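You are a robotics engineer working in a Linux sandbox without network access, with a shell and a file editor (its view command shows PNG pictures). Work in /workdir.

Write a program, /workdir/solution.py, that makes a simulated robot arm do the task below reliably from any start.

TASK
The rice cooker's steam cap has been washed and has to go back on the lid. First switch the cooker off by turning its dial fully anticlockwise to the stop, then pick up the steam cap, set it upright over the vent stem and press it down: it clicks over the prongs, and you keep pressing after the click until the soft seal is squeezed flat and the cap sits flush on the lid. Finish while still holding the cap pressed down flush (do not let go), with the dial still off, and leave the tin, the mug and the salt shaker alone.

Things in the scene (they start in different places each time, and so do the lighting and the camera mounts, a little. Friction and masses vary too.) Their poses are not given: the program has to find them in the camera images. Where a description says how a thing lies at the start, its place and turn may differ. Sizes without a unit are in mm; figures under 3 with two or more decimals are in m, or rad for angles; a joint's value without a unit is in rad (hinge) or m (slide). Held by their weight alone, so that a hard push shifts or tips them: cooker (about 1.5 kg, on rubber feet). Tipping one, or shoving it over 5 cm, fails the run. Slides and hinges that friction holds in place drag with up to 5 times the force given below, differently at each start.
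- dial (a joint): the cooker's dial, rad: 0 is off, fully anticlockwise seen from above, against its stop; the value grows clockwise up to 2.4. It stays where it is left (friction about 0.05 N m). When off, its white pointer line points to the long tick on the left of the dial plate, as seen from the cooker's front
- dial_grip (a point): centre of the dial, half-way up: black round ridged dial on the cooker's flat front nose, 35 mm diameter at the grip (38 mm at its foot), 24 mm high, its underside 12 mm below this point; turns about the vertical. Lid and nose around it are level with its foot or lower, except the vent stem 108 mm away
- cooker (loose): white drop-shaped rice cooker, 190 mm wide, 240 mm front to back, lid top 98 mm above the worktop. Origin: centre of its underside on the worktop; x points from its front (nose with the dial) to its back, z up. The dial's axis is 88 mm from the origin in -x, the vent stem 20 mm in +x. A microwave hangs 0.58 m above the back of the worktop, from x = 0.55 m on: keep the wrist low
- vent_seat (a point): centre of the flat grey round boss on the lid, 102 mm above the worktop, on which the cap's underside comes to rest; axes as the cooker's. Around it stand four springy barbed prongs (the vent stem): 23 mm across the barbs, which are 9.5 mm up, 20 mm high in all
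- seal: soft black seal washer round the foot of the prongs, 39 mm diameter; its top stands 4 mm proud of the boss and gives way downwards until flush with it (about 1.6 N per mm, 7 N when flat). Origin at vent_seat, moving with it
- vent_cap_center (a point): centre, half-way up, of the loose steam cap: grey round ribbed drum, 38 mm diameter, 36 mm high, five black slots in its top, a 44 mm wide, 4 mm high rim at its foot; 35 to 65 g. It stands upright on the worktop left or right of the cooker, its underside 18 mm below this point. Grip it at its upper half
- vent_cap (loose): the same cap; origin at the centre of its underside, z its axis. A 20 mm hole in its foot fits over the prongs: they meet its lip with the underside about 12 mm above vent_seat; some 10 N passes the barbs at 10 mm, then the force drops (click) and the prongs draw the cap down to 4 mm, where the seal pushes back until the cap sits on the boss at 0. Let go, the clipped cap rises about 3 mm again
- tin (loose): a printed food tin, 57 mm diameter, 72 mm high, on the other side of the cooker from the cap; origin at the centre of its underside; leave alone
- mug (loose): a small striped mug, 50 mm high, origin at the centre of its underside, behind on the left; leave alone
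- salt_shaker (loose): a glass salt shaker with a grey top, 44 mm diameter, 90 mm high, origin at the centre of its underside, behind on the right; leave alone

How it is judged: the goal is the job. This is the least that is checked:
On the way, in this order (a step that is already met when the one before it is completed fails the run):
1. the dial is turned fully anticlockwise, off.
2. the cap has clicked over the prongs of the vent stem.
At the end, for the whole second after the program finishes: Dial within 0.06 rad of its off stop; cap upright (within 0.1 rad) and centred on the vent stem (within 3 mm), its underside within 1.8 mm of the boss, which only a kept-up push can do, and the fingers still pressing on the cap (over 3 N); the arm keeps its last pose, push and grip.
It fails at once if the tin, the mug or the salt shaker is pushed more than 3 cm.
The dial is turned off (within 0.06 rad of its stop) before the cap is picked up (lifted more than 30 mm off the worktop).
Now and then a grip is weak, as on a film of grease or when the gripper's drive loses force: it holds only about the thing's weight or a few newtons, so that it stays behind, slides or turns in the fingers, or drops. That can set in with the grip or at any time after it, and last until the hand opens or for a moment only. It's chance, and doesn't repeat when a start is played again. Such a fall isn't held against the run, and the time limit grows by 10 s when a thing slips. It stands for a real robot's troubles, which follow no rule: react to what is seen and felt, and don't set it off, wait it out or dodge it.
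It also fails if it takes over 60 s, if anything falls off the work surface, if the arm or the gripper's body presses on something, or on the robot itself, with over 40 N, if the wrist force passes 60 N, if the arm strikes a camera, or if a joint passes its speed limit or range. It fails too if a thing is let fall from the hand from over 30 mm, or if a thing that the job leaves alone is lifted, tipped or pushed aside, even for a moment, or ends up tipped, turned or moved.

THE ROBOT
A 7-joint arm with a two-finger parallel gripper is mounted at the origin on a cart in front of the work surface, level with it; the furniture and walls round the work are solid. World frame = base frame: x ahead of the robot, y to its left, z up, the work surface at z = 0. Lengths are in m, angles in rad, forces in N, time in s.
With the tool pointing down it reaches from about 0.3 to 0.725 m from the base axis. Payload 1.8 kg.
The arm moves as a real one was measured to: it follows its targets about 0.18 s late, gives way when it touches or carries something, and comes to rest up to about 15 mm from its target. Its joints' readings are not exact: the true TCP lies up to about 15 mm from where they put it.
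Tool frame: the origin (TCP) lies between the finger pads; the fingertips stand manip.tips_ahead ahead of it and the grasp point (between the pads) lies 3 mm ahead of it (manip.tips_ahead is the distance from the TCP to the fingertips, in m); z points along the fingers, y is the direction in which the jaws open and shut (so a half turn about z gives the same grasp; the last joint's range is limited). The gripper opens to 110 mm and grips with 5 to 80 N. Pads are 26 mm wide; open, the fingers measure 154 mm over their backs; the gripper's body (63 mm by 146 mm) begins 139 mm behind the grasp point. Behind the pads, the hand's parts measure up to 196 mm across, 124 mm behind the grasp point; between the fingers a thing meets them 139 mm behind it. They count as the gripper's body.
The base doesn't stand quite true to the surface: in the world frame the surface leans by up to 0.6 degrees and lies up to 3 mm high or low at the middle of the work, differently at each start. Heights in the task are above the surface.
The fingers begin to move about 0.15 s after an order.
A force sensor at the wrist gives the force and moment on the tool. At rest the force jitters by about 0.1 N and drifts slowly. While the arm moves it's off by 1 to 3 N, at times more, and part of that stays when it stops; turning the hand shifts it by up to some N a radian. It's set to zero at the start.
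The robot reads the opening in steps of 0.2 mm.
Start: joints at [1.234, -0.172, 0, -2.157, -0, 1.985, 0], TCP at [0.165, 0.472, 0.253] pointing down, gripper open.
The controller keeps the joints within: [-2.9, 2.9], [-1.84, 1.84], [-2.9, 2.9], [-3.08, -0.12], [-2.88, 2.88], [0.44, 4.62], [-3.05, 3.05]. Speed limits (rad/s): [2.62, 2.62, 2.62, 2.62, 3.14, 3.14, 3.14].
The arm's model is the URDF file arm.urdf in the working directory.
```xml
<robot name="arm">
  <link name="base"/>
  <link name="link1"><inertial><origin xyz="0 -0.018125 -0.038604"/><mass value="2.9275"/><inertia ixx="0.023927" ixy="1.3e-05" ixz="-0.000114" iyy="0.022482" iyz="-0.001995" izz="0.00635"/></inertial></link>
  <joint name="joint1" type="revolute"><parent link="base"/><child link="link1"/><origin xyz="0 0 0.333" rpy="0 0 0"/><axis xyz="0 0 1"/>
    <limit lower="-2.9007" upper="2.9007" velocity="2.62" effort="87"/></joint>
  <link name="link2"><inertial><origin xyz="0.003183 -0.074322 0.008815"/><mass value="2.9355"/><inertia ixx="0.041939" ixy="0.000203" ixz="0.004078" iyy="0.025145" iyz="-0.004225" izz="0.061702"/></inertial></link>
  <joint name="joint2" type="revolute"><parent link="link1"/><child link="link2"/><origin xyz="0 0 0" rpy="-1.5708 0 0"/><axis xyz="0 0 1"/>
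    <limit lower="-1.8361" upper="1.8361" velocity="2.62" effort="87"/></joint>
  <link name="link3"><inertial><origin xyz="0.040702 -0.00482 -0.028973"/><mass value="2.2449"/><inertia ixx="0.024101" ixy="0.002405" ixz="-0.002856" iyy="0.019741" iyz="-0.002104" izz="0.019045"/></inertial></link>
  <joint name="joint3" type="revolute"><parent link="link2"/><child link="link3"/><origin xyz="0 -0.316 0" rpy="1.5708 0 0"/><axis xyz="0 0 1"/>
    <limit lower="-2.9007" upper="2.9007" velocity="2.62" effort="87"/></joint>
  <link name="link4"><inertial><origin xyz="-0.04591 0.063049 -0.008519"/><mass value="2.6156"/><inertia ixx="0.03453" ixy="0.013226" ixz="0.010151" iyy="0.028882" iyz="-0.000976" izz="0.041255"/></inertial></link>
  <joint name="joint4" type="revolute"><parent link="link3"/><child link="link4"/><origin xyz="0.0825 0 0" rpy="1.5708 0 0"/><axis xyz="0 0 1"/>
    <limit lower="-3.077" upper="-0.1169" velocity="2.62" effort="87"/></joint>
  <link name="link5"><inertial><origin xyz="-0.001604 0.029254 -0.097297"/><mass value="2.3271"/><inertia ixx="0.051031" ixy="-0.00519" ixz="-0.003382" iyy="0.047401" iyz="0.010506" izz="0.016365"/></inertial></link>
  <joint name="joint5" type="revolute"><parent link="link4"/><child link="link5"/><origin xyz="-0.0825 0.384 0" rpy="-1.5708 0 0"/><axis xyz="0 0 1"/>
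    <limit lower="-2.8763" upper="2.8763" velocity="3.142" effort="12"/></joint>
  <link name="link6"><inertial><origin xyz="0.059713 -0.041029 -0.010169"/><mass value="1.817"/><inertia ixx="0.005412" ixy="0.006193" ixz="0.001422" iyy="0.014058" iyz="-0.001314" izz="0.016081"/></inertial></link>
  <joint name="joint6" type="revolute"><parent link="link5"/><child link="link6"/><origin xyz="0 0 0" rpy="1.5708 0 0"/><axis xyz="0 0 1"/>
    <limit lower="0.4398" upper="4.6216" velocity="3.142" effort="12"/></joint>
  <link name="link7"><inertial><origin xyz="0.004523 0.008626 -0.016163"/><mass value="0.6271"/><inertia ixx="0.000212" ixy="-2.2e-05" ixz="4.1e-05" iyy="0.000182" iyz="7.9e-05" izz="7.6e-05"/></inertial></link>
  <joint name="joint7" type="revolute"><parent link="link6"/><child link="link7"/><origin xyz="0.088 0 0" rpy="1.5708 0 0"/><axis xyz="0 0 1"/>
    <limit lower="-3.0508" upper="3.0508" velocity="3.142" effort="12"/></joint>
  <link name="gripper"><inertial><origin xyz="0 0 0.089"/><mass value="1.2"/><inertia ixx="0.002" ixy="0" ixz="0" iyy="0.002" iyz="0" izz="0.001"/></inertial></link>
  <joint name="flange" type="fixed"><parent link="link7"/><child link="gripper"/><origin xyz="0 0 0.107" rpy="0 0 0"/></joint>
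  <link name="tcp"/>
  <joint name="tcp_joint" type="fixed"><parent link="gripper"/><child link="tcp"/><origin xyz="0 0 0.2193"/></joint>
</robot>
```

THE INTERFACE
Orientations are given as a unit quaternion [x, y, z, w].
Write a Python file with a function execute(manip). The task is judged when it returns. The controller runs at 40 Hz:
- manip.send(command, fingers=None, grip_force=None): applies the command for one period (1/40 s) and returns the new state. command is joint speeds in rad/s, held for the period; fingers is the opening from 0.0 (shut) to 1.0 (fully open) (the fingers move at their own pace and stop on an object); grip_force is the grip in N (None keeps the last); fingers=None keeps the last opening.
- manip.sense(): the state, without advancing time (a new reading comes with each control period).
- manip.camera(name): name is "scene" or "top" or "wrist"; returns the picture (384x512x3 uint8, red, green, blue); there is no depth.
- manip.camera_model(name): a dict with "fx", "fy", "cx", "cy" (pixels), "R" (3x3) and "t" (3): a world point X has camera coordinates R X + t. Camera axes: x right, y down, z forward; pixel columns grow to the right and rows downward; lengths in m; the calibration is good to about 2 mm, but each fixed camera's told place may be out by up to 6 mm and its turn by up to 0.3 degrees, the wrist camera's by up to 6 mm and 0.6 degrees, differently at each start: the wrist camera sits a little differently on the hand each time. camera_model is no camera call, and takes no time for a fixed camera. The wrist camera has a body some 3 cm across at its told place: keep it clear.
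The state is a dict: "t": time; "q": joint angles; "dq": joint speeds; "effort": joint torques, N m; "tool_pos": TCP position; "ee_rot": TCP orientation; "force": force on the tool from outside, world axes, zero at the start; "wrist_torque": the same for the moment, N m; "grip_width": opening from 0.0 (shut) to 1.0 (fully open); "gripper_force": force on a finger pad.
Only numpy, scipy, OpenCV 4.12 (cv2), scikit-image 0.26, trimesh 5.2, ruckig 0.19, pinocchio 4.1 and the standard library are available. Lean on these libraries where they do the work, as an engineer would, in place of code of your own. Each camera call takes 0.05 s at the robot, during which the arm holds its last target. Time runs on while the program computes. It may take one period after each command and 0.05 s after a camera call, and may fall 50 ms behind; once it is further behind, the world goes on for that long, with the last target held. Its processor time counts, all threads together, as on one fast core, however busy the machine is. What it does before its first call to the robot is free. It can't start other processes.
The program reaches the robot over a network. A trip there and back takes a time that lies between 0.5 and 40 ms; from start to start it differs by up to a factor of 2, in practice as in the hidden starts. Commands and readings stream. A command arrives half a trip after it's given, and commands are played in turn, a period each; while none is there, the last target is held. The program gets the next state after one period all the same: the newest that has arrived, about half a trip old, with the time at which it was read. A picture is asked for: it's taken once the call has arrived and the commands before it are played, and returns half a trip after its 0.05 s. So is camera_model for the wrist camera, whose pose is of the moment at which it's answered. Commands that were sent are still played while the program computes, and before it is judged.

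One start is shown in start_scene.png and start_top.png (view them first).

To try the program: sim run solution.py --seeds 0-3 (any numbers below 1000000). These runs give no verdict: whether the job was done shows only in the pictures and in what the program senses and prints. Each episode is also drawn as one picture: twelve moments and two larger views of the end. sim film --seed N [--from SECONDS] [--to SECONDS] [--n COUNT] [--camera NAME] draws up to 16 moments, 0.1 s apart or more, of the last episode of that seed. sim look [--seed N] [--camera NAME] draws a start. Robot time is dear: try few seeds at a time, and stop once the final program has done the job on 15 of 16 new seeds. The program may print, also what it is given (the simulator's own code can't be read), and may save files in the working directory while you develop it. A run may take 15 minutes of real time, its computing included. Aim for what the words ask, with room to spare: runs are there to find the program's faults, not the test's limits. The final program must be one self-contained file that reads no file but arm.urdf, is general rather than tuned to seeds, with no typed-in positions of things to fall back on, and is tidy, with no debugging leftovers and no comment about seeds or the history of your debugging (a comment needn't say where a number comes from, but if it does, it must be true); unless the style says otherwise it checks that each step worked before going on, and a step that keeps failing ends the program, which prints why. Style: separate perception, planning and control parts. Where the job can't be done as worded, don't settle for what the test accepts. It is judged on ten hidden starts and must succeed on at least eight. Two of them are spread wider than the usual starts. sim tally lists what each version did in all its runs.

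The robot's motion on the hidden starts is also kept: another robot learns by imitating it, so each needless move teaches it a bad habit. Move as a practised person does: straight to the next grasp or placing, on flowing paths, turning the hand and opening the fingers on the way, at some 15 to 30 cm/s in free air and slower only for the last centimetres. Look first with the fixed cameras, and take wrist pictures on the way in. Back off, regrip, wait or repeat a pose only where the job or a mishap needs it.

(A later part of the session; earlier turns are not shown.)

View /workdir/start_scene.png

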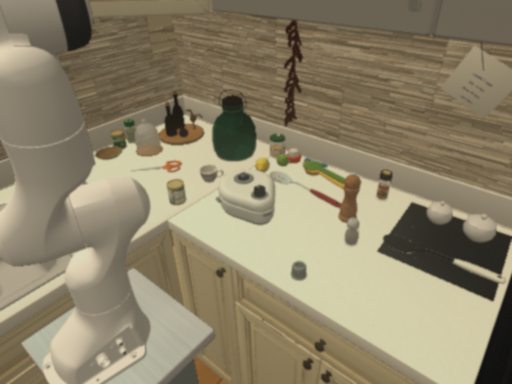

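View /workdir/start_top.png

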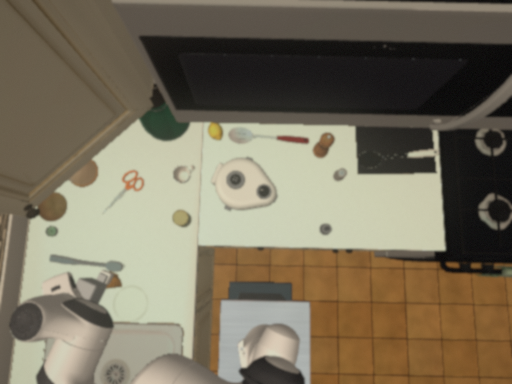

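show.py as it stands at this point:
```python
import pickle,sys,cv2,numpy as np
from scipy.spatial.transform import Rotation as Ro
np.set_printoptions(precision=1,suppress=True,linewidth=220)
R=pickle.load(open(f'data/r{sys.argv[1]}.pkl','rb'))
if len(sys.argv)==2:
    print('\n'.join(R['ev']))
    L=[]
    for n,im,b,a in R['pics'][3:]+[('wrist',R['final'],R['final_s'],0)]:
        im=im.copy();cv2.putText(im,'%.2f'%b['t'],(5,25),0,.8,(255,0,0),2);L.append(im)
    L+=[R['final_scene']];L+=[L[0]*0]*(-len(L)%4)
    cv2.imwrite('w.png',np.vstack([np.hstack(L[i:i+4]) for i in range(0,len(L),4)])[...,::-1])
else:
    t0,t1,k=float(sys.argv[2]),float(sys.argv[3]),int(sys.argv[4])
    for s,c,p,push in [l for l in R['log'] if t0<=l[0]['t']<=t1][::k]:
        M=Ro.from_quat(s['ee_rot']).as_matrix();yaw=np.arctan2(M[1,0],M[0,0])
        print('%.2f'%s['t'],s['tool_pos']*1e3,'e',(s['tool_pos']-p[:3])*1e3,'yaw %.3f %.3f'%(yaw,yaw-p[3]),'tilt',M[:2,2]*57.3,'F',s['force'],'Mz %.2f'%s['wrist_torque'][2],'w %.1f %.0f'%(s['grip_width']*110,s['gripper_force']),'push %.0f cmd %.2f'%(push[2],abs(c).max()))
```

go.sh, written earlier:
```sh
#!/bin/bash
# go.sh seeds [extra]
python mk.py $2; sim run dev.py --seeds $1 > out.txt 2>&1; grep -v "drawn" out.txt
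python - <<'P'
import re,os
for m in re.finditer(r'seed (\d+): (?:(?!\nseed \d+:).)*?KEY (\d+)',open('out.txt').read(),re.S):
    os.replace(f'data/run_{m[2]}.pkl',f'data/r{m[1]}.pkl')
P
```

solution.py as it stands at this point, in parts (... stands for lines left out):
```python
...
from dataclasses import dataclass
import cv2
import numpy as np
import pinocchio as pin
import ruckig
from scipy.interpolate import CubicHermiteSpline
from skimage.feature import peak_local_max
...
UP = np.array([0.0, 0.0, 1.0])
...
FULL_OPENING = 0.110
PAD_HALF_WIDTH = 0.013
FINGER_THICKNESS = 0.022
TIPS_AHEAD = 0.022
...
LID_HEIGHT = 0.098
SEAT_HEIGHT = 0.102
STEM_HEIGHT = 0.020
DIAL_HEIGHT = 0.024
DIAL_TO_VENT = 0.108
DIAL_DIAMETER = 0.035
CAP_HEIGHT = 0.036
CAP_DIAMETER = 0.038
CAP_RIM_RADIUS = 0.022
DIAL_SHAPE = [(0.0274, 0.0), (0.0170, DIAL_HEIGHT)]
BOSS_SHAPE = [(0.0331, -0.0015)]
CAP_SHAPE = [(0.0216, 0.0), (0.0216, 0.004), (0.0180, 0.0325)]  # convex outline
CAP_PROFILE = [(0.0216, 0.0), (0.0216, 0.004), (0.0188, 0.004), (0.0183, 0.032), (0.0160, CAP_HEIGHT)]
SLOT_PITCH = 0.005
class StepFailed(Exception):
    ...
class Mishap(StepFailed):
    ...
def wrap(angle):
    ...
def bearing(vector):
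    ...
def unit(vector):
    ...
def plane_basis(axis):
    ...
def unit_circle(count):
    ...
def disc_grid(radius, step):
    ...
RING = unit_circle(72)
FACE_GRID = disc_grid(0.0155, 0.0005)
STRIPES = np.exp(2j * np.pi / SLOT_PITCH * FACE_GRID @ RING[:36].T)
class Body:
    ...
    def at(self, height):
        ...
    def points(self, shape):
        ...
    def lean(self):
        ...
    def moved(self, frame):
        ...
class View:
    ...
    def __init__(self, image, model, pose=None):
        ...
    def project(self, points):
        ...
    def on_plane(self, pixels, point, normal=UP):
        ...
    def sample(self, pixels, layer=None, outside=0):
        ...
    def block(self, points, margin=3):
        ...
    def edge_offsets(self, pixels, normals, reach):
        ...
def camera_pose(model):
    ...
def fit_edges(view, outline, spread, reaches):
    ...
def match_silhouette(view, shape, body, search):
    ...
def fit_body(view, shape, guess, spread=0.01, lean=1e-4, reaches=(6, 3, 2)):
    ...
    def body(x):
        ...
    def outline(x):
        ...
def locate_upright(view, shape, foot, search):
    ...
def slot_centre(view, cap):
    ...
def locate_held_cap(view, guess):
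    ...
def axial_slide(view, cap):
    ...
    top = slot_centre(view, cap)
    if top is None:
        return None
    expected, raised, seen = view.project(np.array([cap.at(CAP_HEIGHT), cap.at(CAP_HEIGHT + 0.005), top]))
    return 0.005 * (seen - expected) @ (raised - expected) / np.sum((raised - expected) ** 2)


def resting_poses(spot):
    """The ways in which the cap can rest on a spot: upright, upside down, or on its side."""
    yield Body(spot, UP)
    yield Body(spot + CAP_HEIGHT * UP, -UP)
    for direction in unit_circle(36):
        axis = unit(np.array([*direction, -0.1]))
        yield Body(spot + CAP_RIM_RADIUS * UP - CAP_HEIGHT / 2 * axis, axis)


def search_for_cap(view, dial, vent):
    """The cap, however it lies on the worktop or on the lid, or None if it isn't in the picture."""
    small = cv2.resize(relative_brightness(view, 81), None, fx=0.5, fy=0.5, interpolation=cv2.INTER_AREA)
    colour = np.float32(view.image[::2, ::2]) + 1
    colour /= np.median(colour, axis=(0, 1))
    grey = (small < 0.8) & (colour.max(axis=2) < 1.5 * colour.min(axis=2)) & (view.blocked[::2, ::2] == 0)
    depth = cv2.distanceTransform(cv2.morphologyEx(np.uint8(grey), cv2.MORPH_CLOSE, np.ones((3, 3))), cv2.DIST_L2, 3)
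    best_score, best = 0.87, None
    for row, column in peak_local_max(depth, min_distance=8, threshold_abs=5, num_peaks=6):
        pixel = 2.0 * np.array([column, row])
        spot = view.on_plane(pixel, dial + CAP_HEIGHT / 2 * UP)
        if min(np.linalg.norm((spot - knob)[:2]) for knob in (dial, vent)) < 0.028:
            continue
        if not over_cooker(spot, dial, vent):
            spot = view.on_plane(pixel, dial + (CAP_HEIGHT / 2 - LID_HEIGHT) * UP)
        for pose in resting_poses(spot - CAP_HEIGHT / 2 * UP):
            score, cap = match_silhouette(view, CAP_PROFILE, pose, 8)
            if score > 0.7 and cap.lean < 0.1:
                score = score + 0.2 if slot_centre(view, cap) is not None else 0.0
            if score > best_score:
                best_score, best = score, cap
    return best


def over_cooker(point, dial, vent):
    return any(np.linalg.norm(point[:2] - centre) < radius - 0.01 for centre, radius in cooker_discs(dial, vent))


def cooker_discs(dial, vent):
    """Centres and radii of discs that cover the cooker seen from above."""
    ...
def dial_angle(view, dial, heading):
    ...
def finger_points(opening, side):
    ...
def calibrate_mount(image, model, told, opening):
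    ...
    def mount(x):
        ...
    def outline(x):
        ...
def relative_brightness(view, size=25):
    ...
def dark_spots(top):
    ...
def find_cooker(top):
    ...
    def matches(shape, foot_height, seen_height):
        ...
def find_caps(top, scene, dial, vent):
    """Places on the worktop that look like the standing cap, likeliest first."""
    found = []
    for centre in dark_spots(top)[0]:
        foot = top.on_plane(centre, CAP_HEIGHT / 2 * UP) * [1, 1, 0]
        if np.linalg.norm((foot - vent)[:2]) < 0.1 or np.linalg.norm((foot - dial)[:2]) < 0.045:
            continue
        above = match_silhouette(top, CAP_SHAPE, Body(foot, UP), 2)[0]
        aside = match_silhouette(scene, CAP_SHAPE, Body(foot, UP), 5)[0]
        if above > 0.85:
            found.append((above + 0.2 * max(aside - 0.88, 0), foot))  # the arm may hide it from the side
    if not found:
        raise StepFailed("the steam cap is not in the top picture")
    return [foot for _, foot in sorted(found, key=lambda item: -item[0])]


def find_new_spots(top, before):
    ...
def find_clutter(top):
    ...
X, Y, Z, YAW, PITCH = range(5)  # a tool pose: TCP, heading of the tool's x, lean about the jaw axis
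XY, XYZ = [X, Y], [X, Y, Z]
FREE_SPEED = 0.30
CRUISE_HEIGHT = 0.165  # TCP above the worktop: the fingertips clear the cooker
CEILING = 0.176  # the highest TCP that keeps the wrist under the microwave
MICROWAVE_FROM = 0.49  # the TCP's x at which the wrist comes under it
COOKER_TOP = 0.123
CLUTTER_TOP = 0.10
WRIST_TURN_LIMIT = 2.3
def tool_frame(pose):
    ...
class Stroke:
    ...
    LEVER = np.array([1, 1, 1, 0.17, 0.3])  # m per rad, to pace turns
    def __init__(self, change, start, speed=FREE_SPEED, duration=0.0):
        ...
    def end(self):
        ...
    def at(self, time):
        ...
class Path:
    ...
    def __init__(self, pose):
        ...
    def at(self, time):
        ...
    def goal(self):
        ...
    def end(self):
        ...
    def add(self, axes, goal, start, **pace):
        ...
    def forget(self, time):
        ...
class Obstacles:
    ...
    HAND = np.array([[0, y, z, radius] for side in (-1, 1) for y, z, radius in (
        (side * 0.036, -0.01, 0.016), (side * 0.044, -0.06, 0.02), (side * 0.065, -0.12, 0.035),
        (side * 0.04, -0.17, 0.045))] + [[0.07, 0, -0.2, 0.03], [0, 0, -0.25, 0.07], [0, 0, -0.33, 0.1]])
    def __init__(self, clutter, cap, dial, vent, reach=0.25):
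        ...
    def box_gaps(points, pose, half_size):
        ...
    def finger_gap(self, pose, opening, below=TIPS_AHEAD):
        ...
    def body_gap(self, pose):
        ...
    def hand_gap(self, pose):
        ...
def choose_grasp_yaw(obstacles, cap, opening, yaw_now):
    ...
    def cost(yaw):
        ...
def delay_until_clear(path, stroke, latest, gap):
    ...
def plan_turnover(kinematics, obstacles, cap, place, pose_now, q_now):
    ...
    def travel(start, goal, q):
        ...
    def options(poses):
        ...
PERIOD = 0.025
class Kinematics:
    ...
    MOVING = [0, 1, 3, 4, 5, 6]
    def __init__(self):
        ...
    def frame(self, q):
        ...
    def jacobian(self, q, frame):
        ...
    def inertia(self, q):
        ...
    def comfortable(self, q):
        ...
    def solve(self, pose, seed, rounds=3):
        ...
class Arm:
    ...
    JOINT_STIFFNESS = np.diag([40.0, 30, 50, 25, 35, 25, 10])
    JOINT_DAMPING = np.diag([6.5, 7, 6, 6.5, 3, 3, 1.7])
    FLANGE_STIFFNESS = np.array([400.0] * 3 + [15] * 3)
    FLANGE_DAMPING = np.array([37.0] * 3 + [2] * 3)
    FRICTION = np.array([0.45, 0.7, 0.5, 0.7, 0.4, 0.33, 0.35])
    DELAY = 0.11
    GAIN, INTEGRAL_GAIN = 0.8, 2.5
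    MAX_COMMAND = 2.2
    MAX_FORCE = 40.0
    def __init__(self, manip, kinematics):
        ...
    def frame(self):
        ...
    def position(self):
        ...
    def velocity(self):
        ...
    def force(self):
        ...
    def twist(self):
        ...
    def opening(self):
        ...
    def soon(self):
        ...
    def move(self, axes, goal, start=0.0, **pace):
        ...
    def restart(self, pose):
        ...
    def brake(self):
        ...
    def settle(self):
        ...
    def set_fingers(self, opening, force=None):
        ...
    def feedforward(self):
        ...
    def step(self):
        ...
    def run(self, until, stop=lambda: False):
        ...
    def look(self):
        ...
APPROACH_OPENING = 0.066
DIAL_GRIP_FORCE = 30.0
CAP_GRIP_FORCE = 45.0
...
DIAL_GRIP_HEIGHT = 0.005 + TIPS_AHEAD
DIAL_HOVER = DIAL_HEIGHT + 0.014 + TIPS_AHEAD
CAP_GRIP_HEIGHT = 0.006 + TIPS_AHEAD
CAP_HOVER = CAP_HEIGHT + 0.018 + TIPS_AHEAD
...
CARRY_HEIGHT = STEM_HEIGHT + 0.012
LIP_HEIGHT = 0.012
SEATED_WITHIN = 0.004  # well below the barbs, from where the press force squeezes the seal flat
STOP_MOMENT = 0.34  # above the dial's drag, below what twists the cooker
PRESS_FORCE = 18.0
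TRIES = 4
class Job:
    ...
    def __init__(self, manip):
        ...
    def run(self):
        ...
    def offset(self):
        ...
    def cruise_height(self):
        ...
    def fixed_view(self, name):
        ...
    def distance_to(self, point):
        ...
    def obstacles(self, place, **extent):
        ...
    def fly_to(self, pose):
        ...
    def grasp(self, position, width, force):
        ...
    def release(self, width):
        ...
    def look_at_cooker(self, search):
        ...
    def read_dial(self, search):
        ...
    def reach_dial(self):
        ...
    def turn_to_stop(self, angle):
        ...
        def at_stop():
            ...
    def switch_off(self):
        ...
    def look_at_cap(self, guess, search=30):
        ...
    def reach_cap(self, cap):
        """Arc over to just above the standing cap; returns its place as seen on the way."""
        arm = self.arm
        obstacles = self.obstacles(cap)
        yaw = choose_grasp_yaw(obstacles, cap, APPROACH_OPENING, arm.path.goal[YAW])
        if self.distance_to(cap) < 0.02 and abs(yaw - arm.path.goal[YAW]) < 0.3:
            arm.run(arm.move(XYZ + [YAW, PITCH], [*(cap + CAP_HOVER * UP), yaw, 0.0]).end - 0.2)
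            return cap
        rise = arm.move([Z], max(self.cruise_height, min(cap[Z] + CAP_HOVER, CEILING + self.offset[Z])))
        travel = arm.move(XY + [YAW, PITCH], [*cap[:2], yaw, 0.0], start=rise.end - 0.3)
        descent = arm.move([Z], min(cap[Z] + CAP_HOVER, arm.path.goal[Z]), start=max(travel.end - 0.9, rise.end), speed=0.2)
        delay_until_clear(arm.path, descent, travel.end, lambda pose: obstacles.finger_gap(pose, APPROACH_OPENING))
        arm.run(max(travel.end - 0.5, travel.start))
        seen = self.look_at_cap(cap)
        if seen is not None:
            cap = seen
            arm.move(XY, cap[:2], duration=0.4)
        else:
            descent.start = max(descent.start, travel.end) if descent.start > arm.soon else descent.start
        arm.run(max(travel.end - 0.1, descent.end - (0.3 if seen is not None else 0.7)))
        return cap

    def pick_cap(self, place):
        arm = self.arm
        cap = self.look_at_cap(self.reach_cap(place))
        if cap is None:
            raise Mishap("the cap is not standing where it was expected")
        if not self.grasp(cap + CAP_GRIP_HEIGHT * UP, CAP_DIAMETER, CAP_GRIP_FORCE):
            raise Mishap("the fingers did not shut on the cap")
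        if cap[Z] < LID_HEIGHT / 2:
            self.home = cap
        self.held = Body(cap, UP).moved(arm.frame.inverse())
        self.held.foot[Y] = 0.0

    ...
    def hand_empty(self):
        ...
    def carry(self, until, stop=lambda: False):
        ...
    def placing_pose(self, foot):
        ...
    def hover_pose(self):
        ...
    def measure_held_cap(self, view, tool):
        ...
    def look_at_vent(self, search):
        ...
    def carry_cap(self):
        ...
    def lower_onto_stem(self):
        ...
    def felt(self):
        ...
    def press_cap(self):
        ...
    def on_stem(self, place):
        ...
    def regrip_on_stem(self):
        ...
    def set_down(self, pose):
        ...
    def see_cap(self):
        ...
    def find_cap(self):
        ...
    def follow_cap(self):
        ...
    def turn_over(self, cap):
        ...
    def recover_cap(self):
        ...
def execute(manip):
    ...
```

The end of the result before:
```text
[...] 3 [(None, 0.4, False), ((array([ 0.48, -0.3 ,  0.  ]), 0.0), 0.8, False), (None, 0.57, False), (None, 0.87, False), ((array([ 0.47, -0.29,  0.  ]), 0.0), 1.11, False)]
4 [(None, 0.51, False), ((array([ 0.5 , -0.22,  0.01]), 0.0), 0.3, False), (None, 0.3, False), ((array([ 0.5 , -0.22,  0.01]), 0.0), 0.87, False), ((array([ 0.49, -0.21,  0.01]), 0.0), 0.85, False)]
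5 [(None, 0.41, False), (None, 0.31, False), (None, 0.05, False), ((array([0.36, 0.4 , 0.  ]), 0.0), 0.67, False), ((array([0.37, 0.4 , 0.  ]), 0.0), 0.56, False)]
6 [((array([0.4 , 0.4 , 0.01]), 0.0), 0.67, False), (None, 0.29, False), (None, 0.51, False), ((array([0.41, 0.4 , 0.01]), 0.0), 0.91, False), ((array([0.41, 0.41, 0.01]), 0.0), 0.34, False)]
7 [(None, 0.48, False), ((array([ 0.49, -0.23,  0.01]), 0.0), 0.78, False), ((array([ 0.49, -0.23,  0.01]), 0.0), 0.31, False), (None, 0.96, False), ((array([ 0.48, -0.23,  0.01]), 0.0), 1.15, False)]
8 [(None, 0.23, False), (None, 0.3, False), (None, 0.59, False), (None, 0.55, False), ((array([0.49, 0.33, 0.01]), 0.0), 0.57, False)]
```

```bash
cd /workdir; cat > p.py <<'E'
s=open('/workdir/solution.py').read()
def rep(a,b):
    global s
    assert s.count(a)==1,a
    s=s.replace(a,b)
def between(a,b,new):
    global s
    i=s.index(a);j=s.index(b,i) if b else len(s);s=s[:i]+new+s[j:]
def save(): open('/workdir/solution.py','w').write(s)
E
python - <<'E'
from p import *
rep('''        if above > 0.85:
            found.append((above + 0.2 * max(aside - 0.88, 0), foot))  # the arm may hide it from the side
''','''        if foot[1] > vent[1]:  # on the left the arm may hide it, and its look-alike, the shaker, is on the right
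            aside = max(aside, 0.93)
        if above > 0.85:
            found.append((above + 0.3 * aside, foot))
''')
between('def resting_poses','def search_for_cap','''def fallen_poses(spot):
    """The ways in which a fallen cap can rest on a spot: upside down, or on its side."""
    yield Body(spot + CAP_HEIGHT * UP, -UP)
    for direction in unit_circle(36):
        axis = unit(np.array([*direction, -0.1]))
        yield Body(spot + CAP_RIM_RADIUS * UP - CAP_HEIGHT / 2 * axis, axis)


''')
between('    best_score, best = 0.87','def over_cooker','''    spots = []
    for peak in peak_local_max(depth, min_distance=8, threshold_abs=5, num_peaks=6):
        spot = view.on_plane(2.0 * peak[::-1], dial + CAP_HEIGHT / 2 * UP)
        if min(np.linalg.norm((spot - knob)[:2]) for knob in (dial, vent)) > 0.028:
            if not over_cooker(spot, dial, vent):
                spot = view.on_plane(2.0 * peak[::-1], dial + (CAP_HEIGHT / 2 - LID_HEIGHT) * UP)
            spots.append(spot - CAP_HEIGHT / 2 * UP)
    likely = []
    for spot in spots:
        score, cap = match_silhouette(view, CAP_PROFILE, Body(spot, UP), 12)
        if score > 0.6 and slot_centre(view, cap) is not None:
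            return cap
        if score > 0.7:
            likely.append(cap.foot)
    matches = [match_silhouette(view, CAP_PROFILE, pose, 7) for spot in likely for pose in fallen_poses(spot)]
    score, cap = max(matches, key=lambda match: match[0], default=(0.0, None))
    return cap if score > 0.87 else None


''')
between('        arm.run(max(travel.end - 0.5, travel.start))','    def pick_cap','''        arm.run(travel.start)
        arm.run(travel.end, lambda: self.distance_to(cap) < 0.055)
        seen = self.look_at_cap(cap)
        if seen is None:  # it may be something taller: stay high
            arm.brake()
            self.fly_to(np.array([*cap, yaw, 0.0]))
            return cap
        arm.move(XY, seen[:2], duration=0.4)
        arm.run(max(travel.end - 0.1, descent.end - 0.3))
        return seen

''')
save()
E
./go.sh 9-14; for s in 9 10 11 12 13 14; do echo == $s; python show.py $s | grep -E "held|axial|dial_angle|turn_to|RAISED|grasp|press|lower"; done
```

```text
seed 9: ran (14.71 s)
  peaks (forces smoothed over 0.04 s; joint_speed as a share of its limit): {'wrist_N': 18.0, 'joint_speed': 0.5}
  printed:
    Done: dial off, cap seated and held down with 18 N.
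    DONE
    KEY 53246 t 13.2 force [-1.6 -0.4 17.8]
seed 10: ran (14.06 s)
  peaks (forces smoothed over 0.04 s; joint_speed as a share of its limit): {'wrist_N': 18.76, 'joint_speed': 0.5}
  printed:
    Done: dial off, cap seated and held down with 18 N.
    DONE
    KEY 36951 t 12.6 force [-1.5  2.3 18.4]
seed 11: ran (14.62 s)
  peaks (forces smoothed over 0.04 s; joint_speed as a share of its limit): {'wrist_N': 19.5, 'joint_speed': 0.36}
  printed:
    Done: dial off, cap seated and held down with 18 N.
    DONE
    KEY 35749 t 13.1 force [-1.1  2.  19.5]
seed 12: ran (15.77 s)
  peaks (forces smoothed over 0.04 s; joint_speed as a share of its limit): {'wrist_N': 18.01, 'joint_speed': 0.51}
  printed:
    Done: dial off, cap seated and held down with 19 N.
    DONE
    KEY 23595 t 14.2 force [-1.7  0.9 18.2]
seed 13: ran (15.11 s)
  peaks (forces smoothed over 0.04 s; joint_speed as a share of its limit): {'wrist_N': 18.51, 'joint_speed': 0.5}
  printed:
    Done: dial off, cap seated and held down with 18 N.
    DONE
    KEY 62418 t 13.6 force [-1.9  0.2 18.4]
seed 14: ran (18.09 s)
  peaks (forces smoothed over 0.04 s; joint_speed as a share of its limit): {'wrist_N': 3.02, 'joint_speed': 0.51}
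  printed:
    Recovering: the cap is not standing where it was expected.
    STOPPED the cap cannot be found
    KEY 45537 t 16.6 force [-0.1  0.1 -0.1]
6 run
== 9
2.18-2.18 dial_angle 1.236
2.73-2.73 dial_angle 1.254
2.73-3.71 grasp True
3.71-5.41 turn_to_stop True
5.46-5.46 dial_angle -0.014
5.63-5.63 choose_grasp_yaw 0.668
7.91-8.99 grasp True
5.63-8.99 pick_cap None held [-1.4  0.  27.7] ax [ -0.1  -0.  -57.3]
9.39-9.39 measure_held_cap None held [-2.5  0.3 29.7] ax [ -0.7  -0.8 -57.3]
10.59-10.59 axial_slide 0.000
11.02-11.02 axial_slide -0.000
11.02-11.90 lower_onto_stem None
13.18-13.18 axial_slide -0.000
11.90-13.18 press_cap None
== 10
2.62-2.62 dial_angle 1.313
3.17-3.17 dial_angle 1.311
3.17-4.13 grasp True
4.13-5.91 turn_to_stop True
5.96-5.96 dial_angle -0.001
6.10-6.10 choose_grasp_yaw 0.424
7.54-8.61 grasp True
6.10-8.61 pick_cap None held [ 0.1  0.  29.3] ax [ -0.   -0.  -57.3]
9.01-9.01 measure_held_cap None held [ 1.9  0.4 29.7] ax [  0.1  -1.2 -57.3]
9.90-9.90 axial_slide 0.000
10.32-10.32 axial_slide 0.000
10.32-11.25 lower_onto_stem None
12.55-12.55 axial_slide 0.001
11.25-12.55 press_cap None
== 11
2.13-2.13 dial_angle 0.652
2.67-2.67 dial_angle 0.683
2.67-3.82 grasp True
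3.82-5.32 turn_to_stop True
5.37-5.37 dial_angle -0.007
5.51-5.51 choose_grasp_yaw 0.273
8.07-9.12 grasp True
5.51-9.12 pick_cap None held [-0.9  0.  28.5] ax [ -0.1   0.1 -57.3]
9.52-9.52 measure_held_cap None held [-1.8 -0.1 30.7] ax [ -1.    0.6 -57.3]
10.88-10.88 axial_slide 0.001
11.40-11.40 axial_slide 0.001
11.40-11.97 lower_onto_stem None
13.12-13.12 axial_slide 0.001
11.97-13.12 press_cap None
== 12
1.98-1.98 dial_angle 1.399
2.51-2.51 dial_angle 1.403
2.51-3.51 grasp True
3.51-5.31 turn_to_stop True
5.36-5.36 dial_angle 0.005
5.51-5.51 choose_grasp_yaw 1.128
8.01-10.06 grasp True
5.51-10.06 pick_cap None held [-0.2  0.  28.6] ax [  0.   -0.  -57.3]
10.46-10.46 measure_held_cap None held [ 4.7  0.6 29.2] ax [ -0.1  -2.4 -57.3]
11.56-11.56 axial_slide 0.001
11.98-11.98 axial_slide 0.001
11.98-12.92 lower_onto_stem None
14.24-14.24 axial_slide 0.001
12.92-14.24 press_cap None
== 13
2.05-2.05 dial_angle 1.238
2.59-2.59 dial_angle 1.240
2.59-3.58 grasp True
3.58-5.31 turn_to_stop True
5.36-5.36 dial_angle -0.005
5.53-5.53 choose_grasp_yaw 0.962
7.82-9.63 grasp True
5.53-9.63 pick_cap None held [-0.1  0.  29.8] ax [ -0.   -0.  -57.3]
10.03-10.03 measure_held_cap None held [ 4.1  0.1 30.8] ax [ -0.   -0.2 -57.3]
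11.00-11.00 axial_slide 0.005
11.00-11.00 axial_slide 0.005
11.00-11.00 measure_held_cap None held [ 4.1  0.  26.1] ax [ -0.   -0.2 -57.3]
11.42-11.42 axial_slide -0.004
11.42-11.42 axial_slide -0.004
11.42-11.42 measure_held_cap None held [ 4.1  0.1 29.9] ax [ -0.   -0.2 -57.3]
11.42-12.46 lower_onto_stem None
13.61-13.61 axial_slide 0.003
12.46-13.61 press_cap None
== 14
2.36-2.36 dial_angle 1.352
2.90-2.90 dial_angle 1.361
2.90-3.89 grasp True
3.89-5.64 turn_to_stop True
5.69-5.69 dial_angle -0.003
5.83-5.83 choose_grasp_yaw 1.023
5.83-9.18 pick_cap RAISED Mishap('the cap is not standing where it was expected')
9.18-16.58 find_cap RAISED StepFailed('the cap cannot be found')
9.18-16.58 recover_cap RAISED StepFailed('the cap cannot be found')
```

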